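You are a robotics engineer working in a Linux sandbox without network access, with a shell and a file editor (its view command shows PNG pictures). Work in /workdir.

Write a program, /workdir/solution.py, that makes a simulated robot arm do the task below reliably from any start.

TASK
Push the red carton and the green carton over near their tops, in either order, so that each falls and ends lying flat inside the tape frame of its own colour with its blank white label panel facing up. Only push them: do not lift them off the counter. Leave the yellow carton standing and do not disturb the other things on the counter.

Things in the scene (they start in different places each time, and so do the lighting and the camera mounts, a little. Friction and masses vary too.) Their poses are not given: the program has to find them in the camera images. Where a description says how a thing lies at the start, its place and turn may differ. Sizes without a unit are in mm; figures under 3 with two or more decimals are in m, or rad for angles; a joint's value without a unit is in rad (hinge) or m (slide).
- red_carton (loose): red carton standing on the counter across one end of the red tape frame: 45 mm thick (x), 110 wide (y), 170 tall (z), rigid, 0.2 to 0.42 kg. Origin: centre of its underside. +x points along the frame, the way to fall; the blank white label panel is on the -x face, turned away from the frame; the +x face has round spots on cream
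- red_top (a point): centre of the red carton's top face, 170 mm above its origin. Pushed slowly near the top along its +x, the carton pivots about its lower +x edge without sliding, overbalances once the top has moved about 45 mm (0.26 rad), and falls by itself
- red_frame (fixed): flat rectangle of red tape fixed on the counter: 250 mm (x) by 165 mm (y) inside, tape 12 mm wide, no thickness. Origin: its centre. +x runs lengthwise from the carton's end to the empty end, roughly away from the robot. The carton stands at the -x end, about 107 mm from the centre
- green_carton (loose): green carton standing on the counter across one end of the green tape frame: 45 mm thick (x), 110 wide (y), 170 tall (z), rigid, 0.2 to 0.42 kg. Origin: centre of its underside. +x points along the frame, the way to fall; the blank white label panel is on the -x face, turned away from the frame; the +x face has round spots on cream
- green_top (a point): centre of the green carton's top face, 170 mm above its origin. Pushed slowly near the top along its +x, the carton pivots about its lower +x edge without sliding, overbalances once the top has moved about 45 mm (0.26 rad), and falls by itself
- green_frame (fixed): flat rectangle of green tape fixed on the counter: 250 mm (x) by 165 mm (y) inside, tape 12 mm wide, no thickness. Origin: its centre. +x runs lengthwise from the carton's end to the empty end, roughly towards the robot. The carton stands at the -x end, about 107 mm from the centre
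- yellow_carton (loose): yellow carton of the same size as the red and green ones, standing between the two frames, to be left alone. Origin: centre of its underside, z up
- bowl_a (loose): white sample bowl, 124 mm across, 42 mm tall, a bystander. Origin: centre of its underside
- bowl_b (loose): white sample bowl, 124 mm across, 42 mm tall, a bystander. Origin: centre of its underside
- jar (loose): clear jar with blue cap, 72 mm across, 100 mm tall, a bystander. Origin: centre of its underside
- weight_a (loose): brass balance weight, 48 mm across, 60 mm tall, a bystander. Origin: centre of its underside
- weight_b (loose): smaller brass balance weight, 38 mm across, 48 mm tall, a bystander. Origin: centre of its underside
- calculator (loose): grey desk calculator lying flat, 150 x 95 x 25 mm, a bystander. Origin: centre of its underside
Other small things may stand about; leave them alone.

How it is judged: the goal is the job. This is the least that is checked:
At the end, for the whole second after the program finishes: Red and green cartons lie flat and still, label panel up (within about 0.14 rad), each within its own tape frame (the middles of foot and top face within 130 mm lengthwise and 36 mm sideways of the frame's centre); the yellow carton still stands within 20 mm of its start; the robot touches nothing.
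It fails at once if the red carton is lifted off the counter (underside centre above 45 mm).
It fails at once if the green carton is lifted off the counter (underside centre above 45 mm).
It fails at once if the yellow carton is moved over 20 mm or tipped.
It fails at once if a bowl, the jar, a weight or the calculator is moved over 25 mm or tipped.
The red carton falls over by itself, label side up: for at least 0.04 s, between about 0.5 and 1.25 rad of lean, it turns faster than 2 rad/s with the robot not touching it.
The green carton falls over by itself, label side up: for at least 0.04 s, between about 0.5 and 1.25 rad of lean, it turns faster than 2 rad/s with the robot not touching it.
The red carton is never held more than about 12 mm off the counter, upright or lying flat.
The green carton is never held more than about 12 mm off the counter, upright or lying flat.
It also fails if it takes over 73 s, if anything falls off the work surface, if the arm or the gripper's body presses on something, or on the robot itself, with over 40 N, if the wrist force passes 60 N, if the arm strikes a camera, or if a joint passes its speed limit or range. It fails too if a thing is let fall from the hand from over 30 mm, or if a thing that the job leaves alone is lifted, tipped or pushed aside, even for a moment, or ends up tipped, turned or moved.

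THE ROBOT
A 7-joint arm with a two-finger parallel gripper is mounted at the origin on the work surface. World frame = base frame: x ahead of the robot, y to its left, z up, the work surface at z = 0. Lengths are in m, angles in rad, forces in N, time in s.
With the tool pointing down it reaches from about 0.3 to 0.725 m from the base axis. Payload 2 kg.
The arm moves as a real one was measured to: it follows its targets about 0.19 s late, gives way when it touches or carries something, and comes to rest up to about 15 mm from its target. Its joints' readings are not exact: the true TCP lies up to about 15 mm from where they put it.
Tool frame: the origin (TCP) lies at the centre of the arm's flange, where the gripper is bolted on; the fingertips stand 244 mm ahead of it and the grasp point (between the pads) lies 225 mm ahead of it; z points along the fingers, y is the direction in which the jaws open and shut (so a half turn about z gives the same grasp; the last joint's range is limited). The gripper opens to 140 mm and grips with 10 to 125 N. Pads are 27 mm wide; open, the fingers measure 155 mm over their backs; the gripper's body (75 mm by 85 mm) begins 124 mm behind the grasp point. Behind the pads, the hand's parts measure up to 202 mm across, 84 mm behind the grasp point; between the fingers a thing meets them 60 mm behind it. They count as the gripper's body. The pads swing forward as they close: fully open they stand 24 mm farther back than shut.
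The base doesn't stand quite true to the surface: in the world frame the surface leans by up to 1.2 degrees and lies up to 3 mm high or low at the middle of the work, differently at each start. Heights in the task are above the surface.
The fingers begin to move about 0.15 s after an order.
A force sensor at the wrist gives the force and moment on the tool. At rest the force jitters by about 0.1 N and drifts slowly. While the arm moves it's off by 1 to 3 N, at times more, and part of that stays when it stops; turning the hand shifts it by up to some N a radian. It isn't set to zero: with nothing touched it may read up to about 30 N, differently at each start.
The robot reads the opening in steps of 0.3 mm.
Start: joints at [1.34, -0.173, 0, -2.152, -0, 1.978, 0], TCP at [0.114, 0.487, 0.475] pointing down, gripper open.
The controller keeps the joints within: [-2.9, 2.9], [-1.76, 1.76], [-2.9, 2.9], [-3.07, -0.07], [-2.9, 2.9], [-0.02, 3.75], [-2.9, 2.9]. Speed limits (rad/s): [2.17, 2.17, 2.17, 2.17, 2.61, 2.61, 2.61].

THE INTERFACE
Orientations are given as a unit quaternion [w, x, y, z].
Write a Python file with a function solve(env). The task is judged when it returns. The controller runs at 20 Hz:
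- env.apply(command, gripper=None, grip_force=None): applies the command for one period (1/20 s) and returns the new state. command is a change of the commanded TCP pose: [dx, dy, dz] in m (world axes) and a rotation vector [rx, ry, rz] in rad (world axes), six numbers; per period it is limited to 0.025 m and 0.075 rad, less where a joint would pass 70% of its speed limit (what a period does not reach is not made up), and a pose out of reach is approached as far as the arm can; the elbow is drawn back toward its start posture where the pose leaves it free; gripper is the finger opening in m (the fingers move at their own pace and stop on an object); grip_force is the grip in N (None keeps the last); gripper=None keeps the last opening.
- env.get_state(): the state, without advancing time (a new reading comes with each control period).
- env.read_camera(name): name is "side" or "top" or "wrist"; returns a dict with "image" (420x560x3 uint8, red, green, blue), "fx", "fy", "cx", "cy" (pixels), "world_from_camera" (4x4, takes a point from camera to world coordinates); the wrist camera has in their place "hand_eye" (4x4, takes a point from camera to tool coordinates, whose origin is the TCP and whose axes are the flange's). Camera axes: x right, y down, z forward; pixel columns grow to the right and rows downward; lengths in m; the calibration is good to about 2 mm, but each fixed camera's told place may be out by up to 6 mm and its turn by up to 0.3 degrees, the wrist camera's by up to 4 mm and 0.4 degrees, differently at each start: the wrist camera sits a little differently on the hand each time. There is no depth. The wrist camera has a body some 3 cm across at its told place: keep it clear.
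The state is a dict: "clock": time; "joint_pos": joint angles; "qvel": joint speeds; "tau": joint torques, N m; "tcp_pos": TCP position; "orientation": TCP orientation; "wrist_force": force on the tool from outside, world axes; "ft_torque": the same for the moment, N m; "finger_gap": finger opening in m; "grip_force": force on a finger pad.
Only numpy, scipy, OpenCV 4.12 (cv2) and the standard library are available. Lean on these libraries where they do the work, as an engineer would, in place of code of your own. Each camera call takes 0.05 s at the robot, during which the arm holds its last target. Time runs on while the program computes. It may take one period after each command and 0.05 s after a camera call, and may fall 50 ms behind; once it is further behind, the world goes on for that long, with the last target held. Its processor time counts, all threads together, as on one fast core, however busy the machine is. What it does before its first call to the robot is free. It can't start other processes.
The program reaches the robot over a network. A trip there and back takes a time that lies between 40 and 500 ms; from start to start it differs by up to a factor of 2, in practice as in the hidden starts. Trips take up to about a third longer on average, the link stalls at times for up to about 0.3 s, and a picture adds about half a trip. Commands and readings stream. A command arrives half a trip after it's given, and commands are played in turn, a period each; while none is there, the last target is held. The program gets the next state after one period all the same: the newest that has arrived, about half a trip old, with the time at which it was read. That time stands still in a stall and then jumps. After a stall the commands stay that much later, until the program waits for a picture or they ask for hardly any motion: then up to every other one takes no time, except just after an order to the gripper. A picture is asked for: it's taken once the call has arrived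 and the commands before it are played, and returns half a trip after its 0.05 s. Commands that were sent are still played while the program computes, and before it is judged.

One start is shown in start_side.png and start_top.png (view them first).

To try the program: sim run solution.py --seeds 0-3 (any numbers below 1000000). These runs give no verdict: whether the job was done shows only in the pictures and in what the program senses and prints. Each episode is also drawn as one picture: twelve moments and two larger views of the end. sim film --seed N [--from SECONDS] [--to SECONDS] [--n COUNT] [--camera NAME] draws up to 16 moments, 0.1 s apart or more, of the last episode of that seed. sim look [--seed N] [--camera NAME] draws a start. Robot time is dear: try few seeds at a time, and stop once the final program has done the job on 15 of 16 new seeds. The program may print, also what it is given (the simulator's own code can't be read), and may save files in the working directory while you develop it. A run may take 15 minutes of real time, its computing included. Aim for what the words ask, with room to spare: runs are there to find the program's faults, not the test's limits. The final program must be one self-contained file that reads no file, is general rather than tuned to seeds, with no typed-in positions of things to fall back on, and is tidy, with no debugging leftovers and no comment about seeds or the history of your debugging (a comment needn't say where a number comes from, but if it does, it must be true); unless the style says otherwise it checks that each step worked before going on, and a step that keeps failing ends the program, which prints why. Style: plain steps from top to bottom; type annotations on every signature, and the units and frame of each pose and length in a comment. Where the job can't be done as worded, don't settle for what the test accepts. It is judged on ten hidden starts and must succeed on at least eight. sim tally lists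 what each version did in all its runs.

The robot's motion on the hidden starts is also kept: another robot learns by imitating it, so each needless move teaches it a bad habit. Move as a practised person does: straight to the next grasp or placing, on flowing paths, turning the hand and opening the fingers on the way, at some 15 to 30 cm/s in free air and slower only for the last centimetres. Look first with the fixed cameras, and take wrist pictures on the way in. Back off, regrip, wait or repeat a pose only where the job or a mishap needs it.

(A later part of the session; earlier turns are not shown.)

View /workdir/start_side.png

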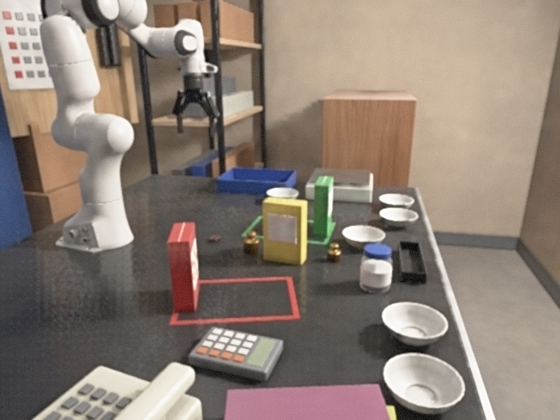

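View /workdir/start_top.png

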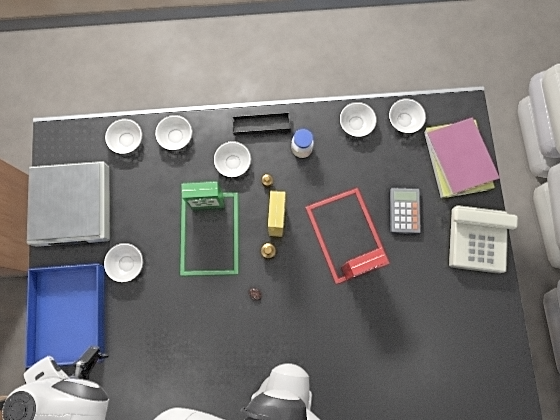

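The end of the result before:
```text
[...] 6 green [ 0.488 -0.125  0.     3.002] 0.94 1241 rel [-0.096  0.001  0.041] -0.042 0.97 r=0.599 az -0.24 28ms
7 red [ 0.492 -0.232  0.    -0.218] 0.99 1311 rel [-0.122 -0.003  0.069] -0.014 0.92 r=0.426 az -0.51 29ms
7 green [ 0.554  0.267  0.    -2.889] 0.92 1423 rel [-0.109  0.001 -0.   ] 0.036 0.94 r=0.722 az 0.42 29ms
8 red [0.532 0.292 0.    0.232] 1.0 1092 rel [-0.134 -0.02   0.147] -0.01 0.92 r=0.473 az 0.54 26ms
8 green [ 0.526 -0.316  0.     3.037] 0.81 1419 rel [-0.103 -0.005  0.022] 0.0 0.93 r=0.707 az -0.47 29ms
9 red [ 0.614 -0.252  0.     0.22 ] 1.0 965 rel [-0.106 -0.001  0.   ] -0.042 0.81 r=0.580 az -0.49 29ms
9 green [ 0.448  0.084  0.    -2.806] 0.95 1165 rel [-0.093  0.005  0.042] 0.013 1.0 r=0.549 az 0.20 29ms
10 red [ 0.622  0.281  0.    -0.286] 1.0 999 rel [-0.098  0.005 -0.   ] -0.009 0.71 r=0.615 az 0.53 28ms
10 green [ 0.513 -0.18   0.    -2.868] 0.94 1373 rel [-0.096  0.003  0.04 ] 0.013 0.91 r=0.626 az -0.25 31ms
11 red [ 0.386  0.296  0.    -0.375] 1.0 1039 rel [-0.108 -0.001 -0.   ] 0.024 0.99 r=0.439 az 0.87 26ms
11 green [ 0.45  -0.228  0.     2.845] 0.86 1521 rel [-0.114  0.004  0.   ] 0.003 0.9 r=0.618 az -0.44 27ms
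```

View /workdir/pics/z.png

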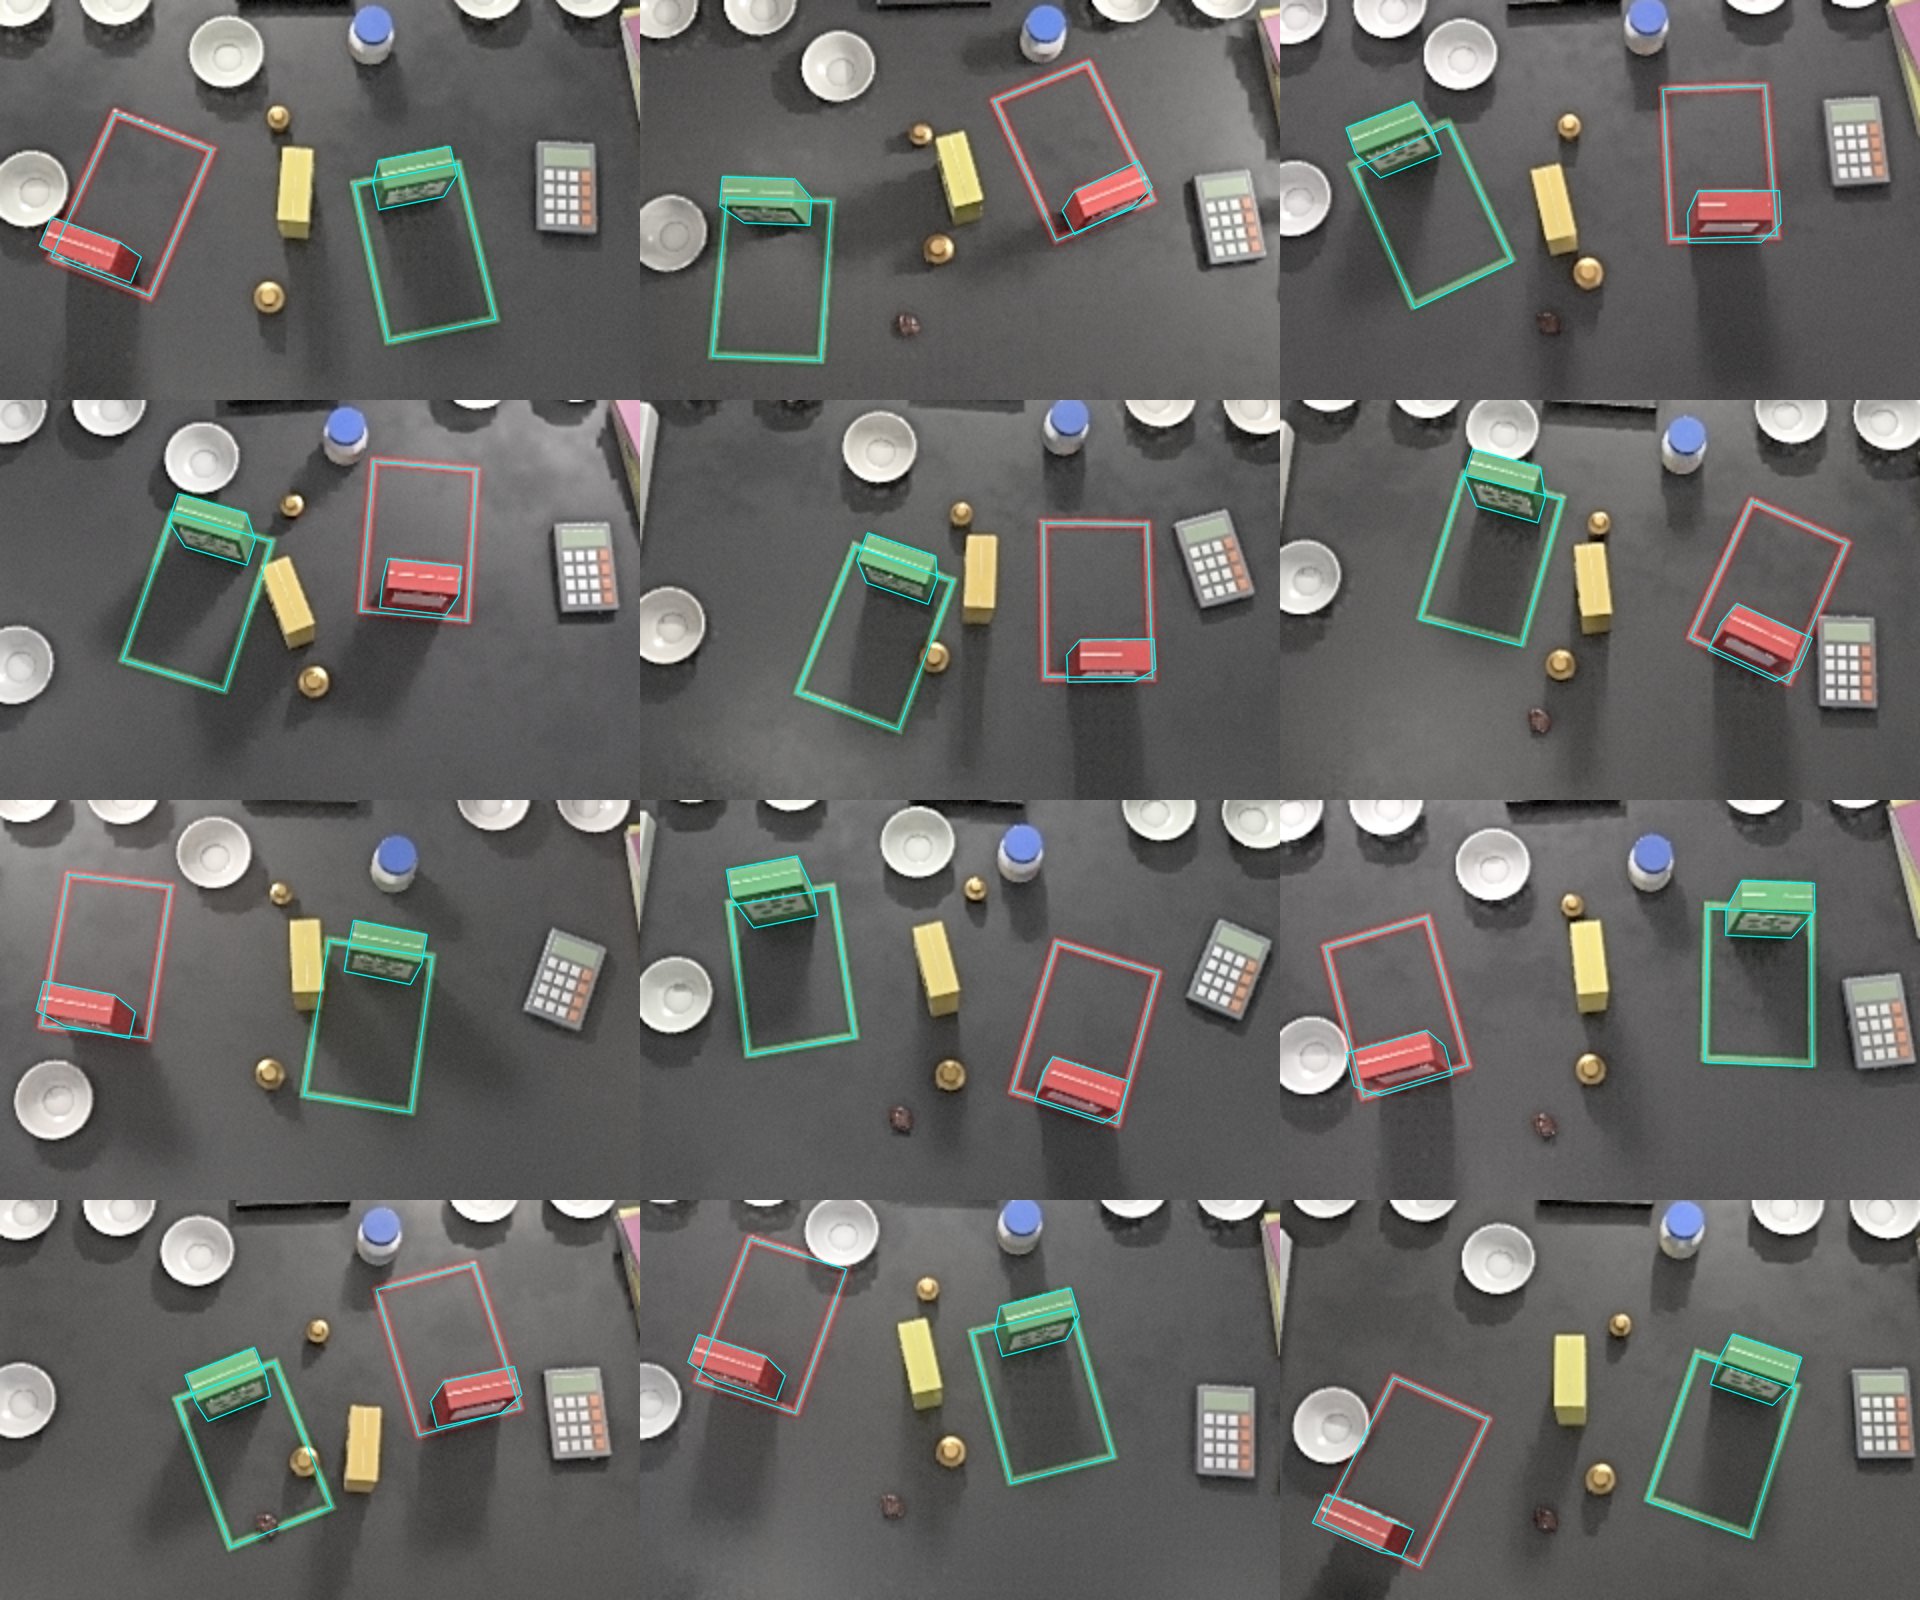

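```bash
cd /workdir; cat > solution.py <<'E'
"""Push the red and the green carton over into their tape frames with the shut fingers.

Units are m, rad and s. Positions are in the world (robot base) frame unless a comment says otherwise.
"""
from dataclasses import dataclass
from itertools import product
from typing import Any

import cv2
import numpy as np
from scipy.interpolate import make_interp_spline
from scipy.ndimage import convolve1d, map_coordinates
from scipy.optimize import least_squares
from scipy.signal.windows import hann
from scipy.spatial.transform import Rotation

STANDING = np.array([0.045, 0.110, 0.170])
LYING = STANDING[::-1]
FRAME = np.array([0.250, 0.165])
TAPE = 0.012
CARTON_IN_FRAME = -0.107
PERIOD = 0.05
TIP = np.array([0.0, 0.0, 0.244])
PAD_HALF = 0.0135
REACH = 0.70
HOVER = 0.050
DEPTH = 0.025
GAP = 0.030
STROKE = 0.060
FREE, DESCENT, PUSH = 0.25, 0.15, 0.07


@dataclass
class View:
    image: np.ndarray
    intrinsics: np.ndarray
    pose: np.ndarray

    def project(self, p):
        c = (p - self.pose[:3, 3]) @ self.pose[:3, :3] @ self.intrinsics.T
        return c[:, :2] / c[:, 2:]

    def on_plane(self, px, z):
        r = np.c_[px, np.ones(len(px))] @ np.linalg.inv(self.intrinsics).T @ self.pose[:3, :3].T
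        return self.pose[:3, 3] + r * ((z - self.pose[2, 3]) / r[:, 2:])


def tool_pose(state):
    return np.array(state["tcp_pos"]), Rotation.from_quat(state["orientation"], scalar_first=True)


def look(env, name):
    d = env.read_camera(name)
    K = np.array([[d["fx"], 0, d["cx"]], [0, d["fy"], d["cy"]], [0, 0, 1]])
    if name != "wrist":
        return View(d["image"], K, np.array(d["world_from_camera"]))
    T = np.eye(4)
    T[:3, 3], r = tool_pose(env.get_state())
    T[:3, :3] = r.as_matrix()
    return View(d["image"], K, T @ d["hand_eye"])


def chroma(im, c):
    r, g, b = cv2.split(im.astype(np.float32))
    return r - np.maximum(g, b) - np.abs(g - b) if c == "red" else g - np.maximum(r, b)


def Rz(a):
    return np.array([[np.cos(a), -np.sin(a), 0], [np.sin(a), np.cos(a), 0], [0, 0, 1]])


def find_frame(v, c):
    m = (chroma(v.image, c) / (v.image.max(2) + 30.) > (.2 if c == "red" else .11)).astype(np.uint8)
    n, lab = cv2.connectedComponents(cv2.dilate(m, np.ones((15, 15), np.uint8)))
    m &= lab == np.bincount(lab[m > 0]).argmax()
    body = cv2.morphologyEx(cv2.morphologyEx(m, cv2.MORPH_CLOSE, np.ones((5, 5))), cv2.MORPH_OPEN, np.ones((9, 9)))
    tape = v.on_plane(np.argwhere((m > 0) & (cv2.dilate(body, np.ones((5, 5))) == 0))[:, ::-1], 0)
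    bod = v.on_plane(np.argwhere(body)[:, ::-1], .085).mean(0)
    ctr = np.array(cv2.minAreaRect(v.on_plane(np.argwhere(m)[:, ::-1], 0)[:, :2].astype(np.float32))[0])
    d = tape.mean(0) - bod

    def res(p):
        l = (tape - [p[0], p[1], 0]) @ Rz(p[2])
        return (np.abs(l[:, :2]) - (FRAME + TAPE) / 2).max(1)
    s = least_squares(res, [*ctr, np.arctan2(d[1], d[0])], loss="soft_l1", f_scale=.004)
    return np.array([s.x[0], s.x[1], 0, s.x[2]])


class Arm:
    def __init__(self, env):
        self.env = env
        self.flange, self.turn = tool_pose(env.get_state())

    def move(self, legs, turn):
        points = np.array([self.flange + self.turn.apply(TIP)] + [p for p, _ in legs])
        knots = np.r_[0, np.cumsum(np.linalg.norm(np.diff(points, axis=0), axis=1) / [v for _, v in legs])]
        swing = np.tile((turn * self.turn.inv()).as_rotvec(), (len(points), 1))
        swing[0] = 0
        w = hann(13)[1:-1]
        t = np.arange(-4, knots[-1] / PERIOD + 6) * PERIOD
        path = make_interp_spline(knots, np.c_[points, swing], k=1)(t.clip(0, knots[-1]))
        path = convolve1d(path, w / w.sum(), axis=0, mode="nearest")
        turns = Rotation.from_rotvec(path[:, 3:]) * self.turn
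        for f, r in zip(path[:, :3] - turns.apply(TIP), turns):
            self.env.apply(np.r_[f - self.flange, (r * self.turn.inv()).as_rotvec()], gripper=0.0)
            self.flange, self.turn = f, r


def hand_turn(tip, yaw):
    out = np.r_[tip[:2], 0] / np.hypot(*tip[:2])
    if Rz(yaw)[:, 0] @ out < 0:
        yaw += np.pi
    lean = np.arcsin(max(np.hypot(*tip[:2]) - REACH, 0) / TIP[2])
    return Rotation.from_rotvec(lean * np.cross(out, [0, 0, 1])) * Rotation.from_euler("xz", [np.pi, yaw])


def solve(env):
    top = look(env, "top")
    frames = {c: find_frame(top, c) for c in ("red", "green")}
    arm = Arm(env)
    for c in sorted(frames, key=lambda c: np.linalg.norm(frames[c][:2] - arm.flange[:2])):
        f = frames[c]
        R = Rz(f[3])
        o = f[:3] + R @ [CARTON_IN_FRAME, 0, 0]
        x0 = -0.0225 - PAD_HALF
        hover = o + R @ [x0 - GAP - .01, 0, .17 + HOVER]
        turn = hand_turn(hover, f[3])
        arm.move([(hover, FREE)], turn)
        look(env, "wrist")
        arm.move([(o + R @ [x0 - GAP, 0, .17 - DEPTH], DESCENT), (o + R @ [x0, 0, .17 - DEPTH], PUSH),
                  (o + R @ [x0 + STROKE, 0, .17 - DEPTH + .007], PUSH), (o + R @ [x0 + STROKE + .03, 0, .17 + HOVER], DESCENT)], turn)
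        look(env, "wrist")
E
cat > wrap.txt <<'E'


_solve = solve
def solve(env):
    import pickle, time, os
    log=[]
    class P:
        def apply(s,c,**k):
            st=env.apply(c,**k); log.append(('a',np.array(c),st)); return st
        def get_state(s): return env.get_state()
        def read_camera(s,n):
            d=env.read_camera(n); log.append(('c',n,d,env.get_state())); return d
    log.append(('s',env.get_state()))
    try: _solve(P())
    finally:
        os.makedirs('logs',exist_ok=True)
        fn=f'logs/{time.time_ns()}.pkl'
        ex={}
        for n in ('wrist','side','top'):
            ex[n]=env.read_camera(n); ex[n+'_state']=env.get_state()
        pickle.dump((log,ex),open(fn,'wb')); print(fn)
E
cat solution.py wrap.txt > dev.py; sim run dev.py --seeds 7-8
```

```text
seed 7: ran (15.32 s, 0.05 s of it while the program computed)
  peaks (forces smoothed over 0.04 s; joint_speed as a share of its limit): {'wrist_N': 1.4, 'joint_speed': 0.25}
  printed:
    logs/1799217656697510235.pkl
seed 8: ran (14.04 s)
  peaks (forces smoothed over 0.04 s; joint_speed as a share of its limit): {'wrist_N': 1.4, 'joint_speed': 0.23}
  printed:
    logs/1799217657382242835.pkl
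seed 7 drawn, picture: /workdir/pics/film_14_7.png
seed 8 drawn, picture: /workdir/pics/film_14_8.png
2 run
```

View /workdir/pics/film_14_7.png

```bash
cd /workdir; cat > w.py <<'E'
import pickle,glob,cv2,numpy as np,sys
from scipy.spatial.transform import Rotation as Ro
np.set_printoptions(precision=1,suppress=True,linewidth=200)
rows=[]
for f in sorted(glob.glob('logs/*.pkl'))[-2:]:
    log,ex=pickle.load(open(f,'rb'))
    rows.append([e[2]['image'][:,:,::-1] for e in log if e[0]=='c' and e[1]=='wrist'])
    p=log[0][1]['tcp_pos'].copy(); r=Ro.from_quat(log[0][1]['orientation'],scalar_first=True)
    tip=lambda s:s['tcp_pos']+Ro.from_quat(s['orientation'],scalar_first=True).apply([0,0,.244])
    for i,e in enumerate(log[1:]):
        if e[0]=='a': p+=e[1][:3]; r=Ro.from_rotvec(e[1][3:])*r
        s=e[-1]; c=p+r.apply([0,0,.244])
        if e[0]=='c' or i%4==0 or log[i+2][0]=='c': print(e[0],'%.2f'%s['clock'],c*1e3,(tip(s)-c)*1e3,(s['tcp_pos']-p)*1e3,'%.3f'%np.abs(s['qvel']).max(),'%.3f'%s['finger_gap'])
    print('end',(tip(ex['top_state'])-c)*1e3)
cv2.imwrite('pics/z.png',np.vstack([np.hstack([rows[0][i],rows[1][i]]) for i in range(4)]))
E
python3 w.py
```

View /workdir/pics/z.png

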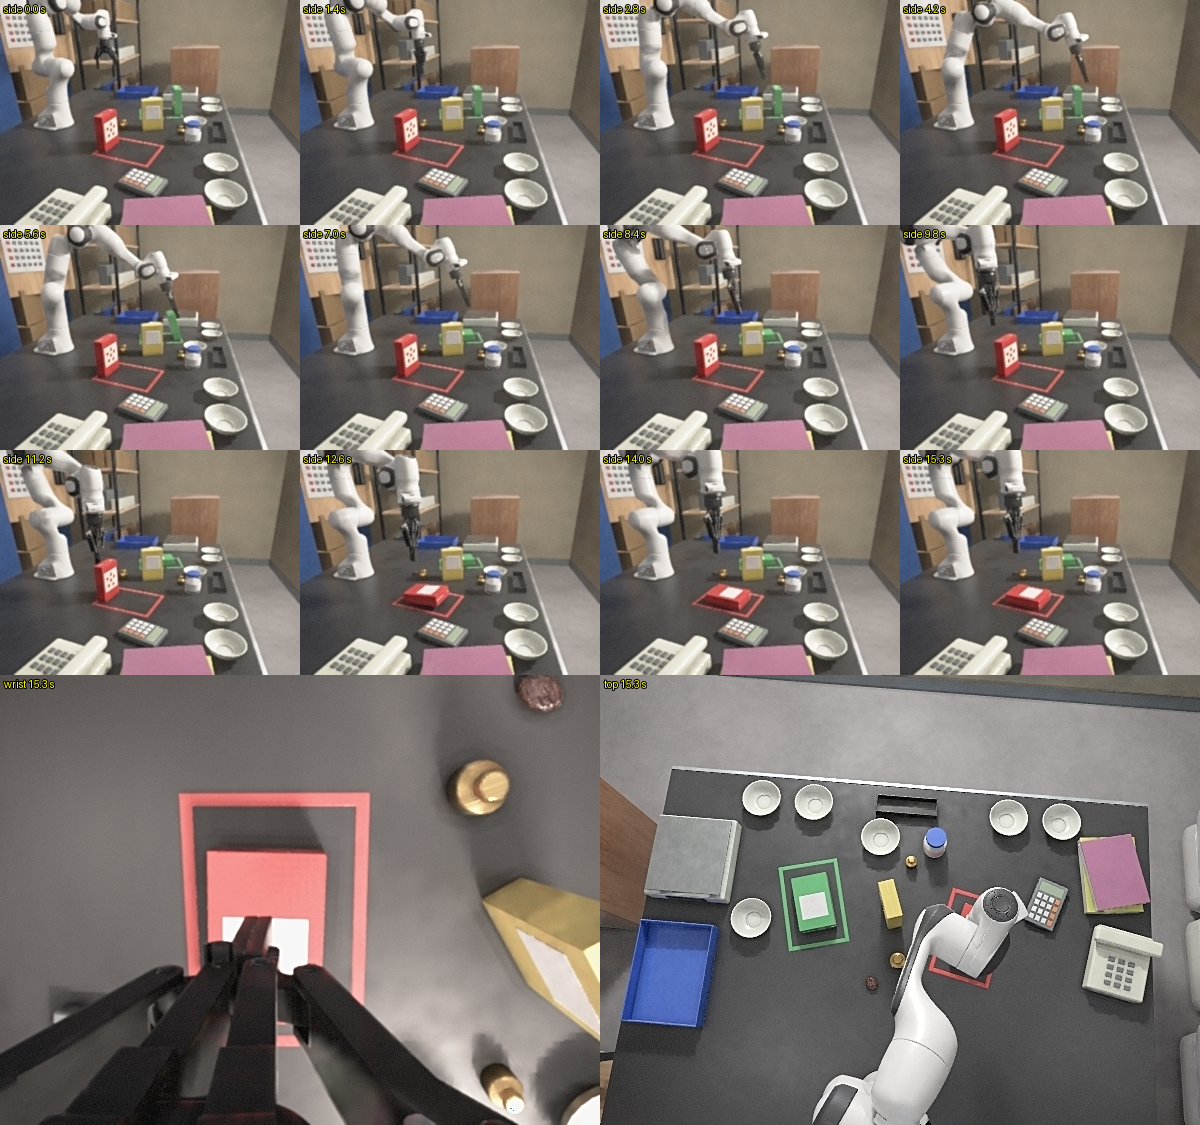

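```text
c 0.21 [114.7 487.2 231.9] [0. 0. 0.] [0. 0. 0.] 0.003 0.140
a 0.46 [120.2 485.6 231.8] [-5.5  1.6  0.1] [-5.   2.3  0.1] 0.003 0.140
a 0.66 [151.6 476.8 231.2] [-36.5  10.3   0.7] [-32.7  15.2   0.8] 0.017 0.120
a 0.86 [198.9 463.4 230.3] [-73.9  21.2   1.6] [-64.4  31.8   2. ] 0.115 0.070
a 1.06 [247.  449.8 229.3] [-83.5  27.2   1.4] [-70.4  39.8   2.3] 0.252 0.020
a 1.26 [295.1 436.3 228.4] [-79.9  26.7   0.8] [-65.6  38.5   2.3] 0.277 0.000
a 1.46 [343.2 422.7 227.5] [-79.6  25.4   1.1] [-64.6  35.6   3.2] 0.270 0.000
a 1.66 [391.3 409.1 226.5] [-81.6  23.5   2.9] [-66.3  31.4   5.5] 0.271 0.000
a 1.85 [439.5 395.6 225.6] [-86.4  21.7   4.9] [-70.7  27.    7.8] 0.274 0.000
a 2.06 [487.6 382.  224.7] [-87.6  17.7   2.6] [-72.5  21.4   5.8] 0.266 0.000
a 2.26 [535.7 368.4 223.8] [-87.7  14.7   2.7] [-74.2  18.9   6.2] 0.264 0.000
a 2.45 [583.8 354.8 222.8] [-90.1  13.8   3.4] [-77.1  18.1   7.3] 0.320 0.000
a 2.66 [631.9 341.3 221.9] [-90.   13.1   3.7] [-76.8  16.3   7.9] 0.370 0.000
a 2.86 [679.9 327.7 221. ] [-91.7  13.2   3.8] [-77.9  15.1   8.5] 0.424 0.000
a 3.06 [719.  316.7 220.2] [-84.4  10.4   3.7] [-71.4  11.3   8.4] 0.496 0.000
a 3.26 [731.3 313.2 220. ] [-50.9  -0.7   2.9] [-43.    1.1   6.1] 0.534 0.000
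a 3.36 [731.6 313.2 220. ] [-31.6  -6.9   1.8] [-26.6  -4.1   4.2] 0.462 0.000
c 3.64 [731.6 313.2 220. ] [-6.2 -9.7 -2.3] [-4.8 -5.8 -1.1] 0.094 0.000
a 3.69 [731.6 313.2 219.9] [-5.5 -8.6 -2.3] [-4.1 -5.  -1.2] 0.060 0.000
a 3.89 [730.7 312.9 213.5] [-3.9 -5.8  5.4] [-3.  -2.9  6.3] 0.012 0.000
a 4.09 [727.7 312.2 190.2] [-1.3 -3.7 28.4] [ 0.1 -1.6 29.3] 0.083 0.000
a 4.29 [723.4 311.1 161.9] [ 3.5 -1.4 49.3] [ 5.5 -0.1 50.2] 0.200 0.000
a 4.49 [714.9 308.8 146.7] [11.5  1.  38.8] [13.2  2.1 39.6] 0.355 0.000
a 4.69 [701.9 305.5 145. ] [20.1  3.4 10.4] [22.3  4.8 11.5] 0.269 0.000
a 4.88 [688.3 302.  145.7] [27.6  6.2 -4.7] [30.1  7.2 -3.6] 0.175 0.000
a 5.08 [674.9 298.5 147.2] [33.6  8.4 -7.3] [35.2  8.8 -6.6] 0.247 0.000
a 5.29 [661.4 295.  148.8] [33.3  8.2 -6.5] [35.2  8.5 -5.7] 0.292 0.000
a 5.49 [647.9 291.5 150.5] [32.2  8.5 -6.6] [34.6  8.8 -5.6] 0.284 0.000
a 5.69 [634.9 288.2 158. ] [ 30.8   8.8 -12.9] [ 33.7   9.1 -11.7] 0.272 0.000
a 5.89 [622.8 285.  180.1] [ 29.    8.5 -32.8] [ 32.3   8.9 -31.5] 0.237 0.000
a 6.09 [611.8 282.2 205.8] [ 29.4   9.2 -47.2] [ 31.2   8.9 -46.6] 0.282 0.000
a 6.29 [606.2 280.7 218.8] [ 27.3  10.3 -34.9] [ 25.5   8.  -36. ] 0.346 0.000
a 6.43 [605.7 280.6 220. ] [ 20.    9.1 -16.5] [ 17.9   6.  -17.9] 0.312 0.000
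c 6.73 [605.7 280.6 220. ] [10.3  6.3  2.6] [7.7 2.2 0.8] 0.042 0.000
a 6.92 [602.7 275.7 220. ] [11.6 10.1  0.2] [ 9.   5.9 -1.5] 0.016 0.000
a 7.13 [585.6 248.  220. ] [28.3 37.3 -0.6] [21.6 30.  -4.4] 0.026 0.000
a 7.33 [559.7 206.2 220. ] [50.7 70.1 -3. ] [39.  59.8 -8.8] 0.165 0.000
a 7.53 [533.3 163.7 220. ] [61.  81.1 -4.9] [ 48.1  71.1 -10.4] 0.402 0.000
a 7.73 [507.  121.2 220. ] [62.8 78.9 -3.1] [49.5 70.1 -7.9] 0.486 0.000
a 7.92 [480.7  78.7 220. ] [62.4 78.8 -1.8] [48.6 70.9 -6.1] 0.461 0.000
a 8.13 [454.4  36.1 220. ] [59.6 76.2 -1.9] [46.3 69.1 -5.3] 0.414 0.000
a 8.33 [428.1  -6.4 220. ] [58.5 75.2 -1.9] [45.3 68.7 -4.7] 0.376 0.000
a 8.53 [401.8 -48.9 220. ] [57.5 74.3 -1.7] [44.2 68.4 -3.9] 0.337 0.000
a 8.73 [375.5 -91.4 220. ] [56.5 73.6 -1.3] [42.9 68.1 -3. ] 0.365 0.000
a 8.93 [ 349.2 -133.9  220. ] [55.7 73.1 -1. ] [41.5 68.1 -2.2] 0.392 0.000
a 9.13 [ 325.1 -172.9  220. ] [52.8 69.1 -0.7] [38.5 64.8 -1.4] 0.415 0.000
a 9.33 [ 313.9 -190.9  220. ] [36.8 45.4 -2.3] [26.1 42.5 -2.5] 0.420 0.000
a 9.48 [ 313.1 -192.2  220. ] [19.7 20.9 -4.3] [13.  18.7 -4.4] 0.357 0.000
c 9.78 [ 313.1 -192.2  220. ] [ 6.5  1.3 -4. ] [ 1.6 -0.1 -4.1] 0.084 0.000
a 9.97 [ 313.5 -192.3  216.6] [6.1 1.4 0. ] [ 1.5  1.2 -0. ] 0.021 0.000
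a 10.18 [ 316.  -192.9  197.2] [ 3.5  1.4 19.9] [-0.9  2.3 19.8] 0.083 0.000
a 10.38 [ 320.  -193.8  168.4] [-3.7 -0.5 46. ] [-5.1  2.1 45.9] 0.115 0.000
a 10.57 [ 327.2 -195.4  148.7] [-10.5   0.2  46.3] [-9.8  2.9 46.3] 0.429 0.000
a 10.78 [ 339.6 -198.1  145. ] [-19.3   2.8  20.7] [-17.8   5.3  20.7] 0.382 0.000
a 10.97 [ 353.3 -201.2  145.4] [-26.6   5.4   2.9] [-24.1   7.4   2.9] 0.213 0.000
a 11.17 [ 366.9 -204.2  146.8] [-30.8   7.9  -2.4] [-28.5   9.8  -2.4] 0.186 0.000
a 11.37 [ 380.4 -207.2  148.4] [-31.1   8.   -1.4] [-29.5  10.2  -1.4] 0.205 0.000
a 11.37 [ 394.  -210.2  150. ] [-44.7  11.1  -3. ] [-43.1  13.2  -3. ] 0.205 0.000
a 11.78 [ 407.4 -213.1  154.8] [-36.6   8.1  -6.1] [-34.1  10.6  -6.1] 0.086 -0.000
a 11.93 [ 419.8 -215.9  173.5] [-46.   10.1 -24.9] [-43.3  12.3 -24.9] 0.104 0.000
a 12.18 [ 431.4 -218.5  200. ] [-42.8   9.6 -48. ] [-41.4  12.4 -48. ] 0.208 0.000
a 12.37 [ 438.8 -220.1  217.1] [-33.8   6.9 -59.9] [-34.8  11.  -59.9] 0.257 0.000
a 12.57 [ 440.  -220.4  220. ] [-19.5   2.4 -45. ] [-21.8   7.6 -45.1] 0.388 0.000
c 13.08 [ 440.  -220.4  220. ] [ 1.3 -3.2  0.3] [-2.5  2.8  0.2] 0.037 0.000
end [ 1.3 -3.7 -2.2]
c 0.20 [114.7 487.2 231.9] [-0. -0. -0.] [-0. -0. -0.] 0.002 0.140
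a 0.40 [118.8 483.1 231.7] [-4.1  4.   0.2] [-4.1  4.   0.2] 0.002 0.140
a 0.60 [141.9 460.3 230.5] [-26.6  26.8   1.3] [-26.6  26.7   1.3] 0.020 0.116
a 0.80 [176.9 425.7 228.8] [-50.7  56.1   1.7] [-50.   56.6   1.7] 0.207 0.066
a 1.00 [212.4 390.6 227. ] [-55.7  66.8   0.4] [-52.8  68.5   0.4] 0.301 0.015
a 1.19 [247.9 355.5 225.3] [-54.   67.2   1.4] [-50.   68.7   1.4] 0.341 0.000
a 1.39 [283.5 320.4 223.5] [-53.9  64.9   2.5] [-49.7  65.7   2.5] 0.360 0.000
a 1.60 [318.9 285.3 221.8] [-53.6  61.5   2.7] [-49.3  62.1   2.6] 0.390 0.000
a 1.80 [346.6 258.  220.4] [-46.8  52.1   2.4] [-42.3  52.6   2.3] 0.409 0.000
a 2.00 [354.2 250.5 220. ] [-22.6  24.1   1.6] [-17.5  24.3   1.5] 0.368 0.000
a 2.05 [354.3 250.4 220. ] [-16.6  16.7   1.4] [-11.3  16.7   1.3] 0.332 0.000
c 2.31 [354.3 250.4 220. ] [-2.5 -1.8  1.3] [ 2.9 -2.4  1.2] 0.051 0.000
a 2.42 [354.3 250.4 219.5] [-2.5 -1.8  1.8] [ 2.8 -2.5  1.7] 0.044 0.000
a 2.62 [355.7 250.8 209.1] [-4.6 -1.  12.3] [ 0.4 -1.4 12.3] 0.022 0.000
a 2.82 [359.1 251.6 182.8] [-6.8 -1.4 37.5] [-3.  -1.8 37.5] 0.119 0.000
a 3.02 [364.  252.7 156.4] [-7.9 -2.1 49.5] [-6.2 -2.8 49.5] 0.357 0.000
a 3.22 [374.1 255.1 145.6] [-13.6  -4.8  31.4] [-12.9  -4.2  31.4] 0.396 0.000
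a 3.42 [387.5 258.3 145.1] [-21.4  -8.7   8.1] [-20.7  -5.9   8. ] 0.222 0.000
a 3.61 [401.1 261.5 146. ] [-26.8 -12.6  -1.7] [-26.7  -8.7  -1.7] 0.145 0.000
a 3.81 [414.6 264.7 147.6] [-27.3 -13.4  -1.3] [-28.1 -10.3  -1.3] 0.200 0.000
a 4.02 [428.2 267.9 149.2] [-25.4 -12.5  -0.6] [-27.6 -10.3  -0.6] 0.211 0.000
a 4.22 [441.7 271.1 151.3] [-24.4 -11.8  -1.6] [-27.7 -10.1  -1.6] 0.212 0.000
a 4.41 [454.6 274.1 162.3] [-22.7 -11.1 -11.4] [-27.3  -9.9 -11.4] 0.220 0.000
a 4.62 [466.5 276.9 186.9] [-18.5  -9.6 -32.9] [-24.7  -9.  -32.9] 0.273 0.000
a 4.82 [476.8 279.4 210.7] [-16.2  -9.4 -42.2] [-21.9  -8.1 -42.3] 0.383 0.000
a 5.01 [480.6 280.3 219.6] [ -8.6  -7.6 -25.4] [-14.6  -6.4 -25.4] 0.400 0.000
a 5.12 [480.8 280.3 220. ] [ -3.2  -6.2 -11.9] [ -9.7  -5.3 -12. ] 0.320 0.000
c 5.38 [480.8 280.3 220. ] [ 3.8 -3.8  1.1] [-3.3 -3.2  1. ] 0.042 0.000
a 5.42 [480.8 280.2 220. ] [ 4.  -3.5  0.8] [-3.  -2.8  0.7] 0.037 0.000
a 5.63 [484.6 270.  220. ] [ 0.2  6.7 -1.7] [-4.6  7.7 -1.7] 0.014 0.000
a 5.83 [498.2 233.3 220. ] [-12.7  42.2  -2. ] [-12.5  41.8  -2. ] 0.054 0.000
a 6.03 [515.5 186.5 220. ] [-21.8  74.   -2. ] [-15.3  71.8  -1.7] 0.226 0.000
a 6.22 [532.8 139.6 220. ] [-23.6  82.7  -2.3] [-10.8  79.6  -1.6] 0.284 0.000
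a 6.43 [550.1  92.7 220. ] [-22.3  76.8  -1.6] [-7.8 73.4 -0.4] 0.279 0.000
a 6.62 [567.5  45.8 220. ] [-24.   78.2  -1.1] [-9.5 74.   0.5] 0.274 0.000
a 6.83 [584.8  -1.1 220. ] [-24.5  76.6  -1. ] [-10.8  71.9   0.9] 0.284 0.000
a 7.03 [602.2 -48.  220. ] [-27.2  76.8   0.8] [-14.4  70.9   3. ] 0.290 0.000
a 7.23 [619.5 -94.9 220. ] [-31.3  76.9   2.3] [-20.   70.3   4.7] 0.295 0.000
a 7.42 [ 636.9 -141.8  220. ] [-36.5  77.8   0.7] [-25.6  72.4   3.4] 0.299 0.000
a 7.63 [ 654.2 -188.7  220. ] [-38.2  74.9   1. ] [-27.5  71.7   3.8] 0.317 0.000
a 7.83 [ 671.5 -235.6  220. ] [-40.1  78.1   1.5] [-29.1  74.5   4.7] 0.340 0.000
a 8.03 [ 688.9 -282.4  220. ] [-40.5  77.6   1.7] [-29.6  73.5   5.2] 0.376 0.000
a 8.22 [ 703.3 -321.6  220. ] [-39.8  72.1   1.9] [-29.2  68.2   5.6] 0.450 0.000
a 8.43 [ 708.3 -334.9  220. ] [-28.9  38.1   2. ] [-21.2  37.1   4.6] 0.489 0.000
a 8.53 [ 708.4 -335.3  220. ] [-22.1  19.8   1.4] [-16.1  20.5   3.2] 0.414 0.000
c 8.80 [ 708.4 -335.3  220. ] [-10.3  -0.8  -1.9] [-6.4  1.9 -1. ] 0.096 0.000
a 8.85 [ 708.4 -335.3  219.9] [-9.  -0.7 -1.9] [-5.3  1.9 -1.1] 0.061 0.000
a 9.05 [ 707.6 -335.3  213.5] [-5.4  1.   5.6] [-2.5  3.3  6.1] 0.015 0.000
a 9.25 [ 704.5 -334.9  190.2] [-1.5  2.1 28.2] [ 1.   3.4 28.9] 0.091 0.000
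a 9.45 [ 700.1 -334.5  161.9] [ 3.7  1.4 47.9] [ 6.2  1.6 48.7] 0.218 0.000
a 9.65 [ 691.3 -333.5  146.7] [11.5 -0.5 36.2] [13.7 -0.2 36.9] 0.354 0.000
a 9.85 [ 677.9 -332.1  145. ] [19.9 -1.6  8.6] [22.9 -1.6  9.6] 0.252 0.000
a 10.04 [ 664.  -330.7  145.7] [27.3 -3.8 -5.3] [30.4 -4.  -4.3] 0.177 0.000
a 10.25 [ 650.2 -329.2  147.2] [31.9 -5.2 -7.3] [33.8 -5.9 -6.6] 0.246 0.000
a 10.45 [ 636.4 -327.7  148.8] [32.  -5.3 -6.4] [33.8 -6.5 -5.6] 0.279 -0.000
a 10.64 [ 622.5 -326.3  150.5] [31.9 -5.2 -6.5] [33.9 -6.8 -5.6] 0.270 0.000
a 10.85 [ 609.1 -324.9  158. ] [ 30.4  -4.8 -12.5] [ 32.6  -6.7 -11.5] 0.255 -0.000
a 11.04 [ 596.7 -323.6  180.1] [ 29.3  -4.4 -32.2] [ 31.8  -6.6 -31.1] 0.220 -0.000
a 11.25 [ 585.4 -322.4  205.8] [ 29.8  -5.7 -45.2] [ 30.3  -6.7 -44.9] 0.275 -0.000
a 11.45 [ 579.7 -321.8  218.8] [ 27.5  -6.8 -32.5] [ 24.6  -6.2 -33.6] 0.326 -0.000
a 11.60 [ 579.2 -321.7  220. ] [ 20.2  -5.6 -13.3] [ 16.5  -5.  -14.6] 0.278 -0.000
c 11.87 [ 579.2 -321.7  220. ] [12.5 -3.1  2.6] [ 7.7 -2.6  0.9] 0.037 -0.000
end [10.5 -1.4 -0.4]
```

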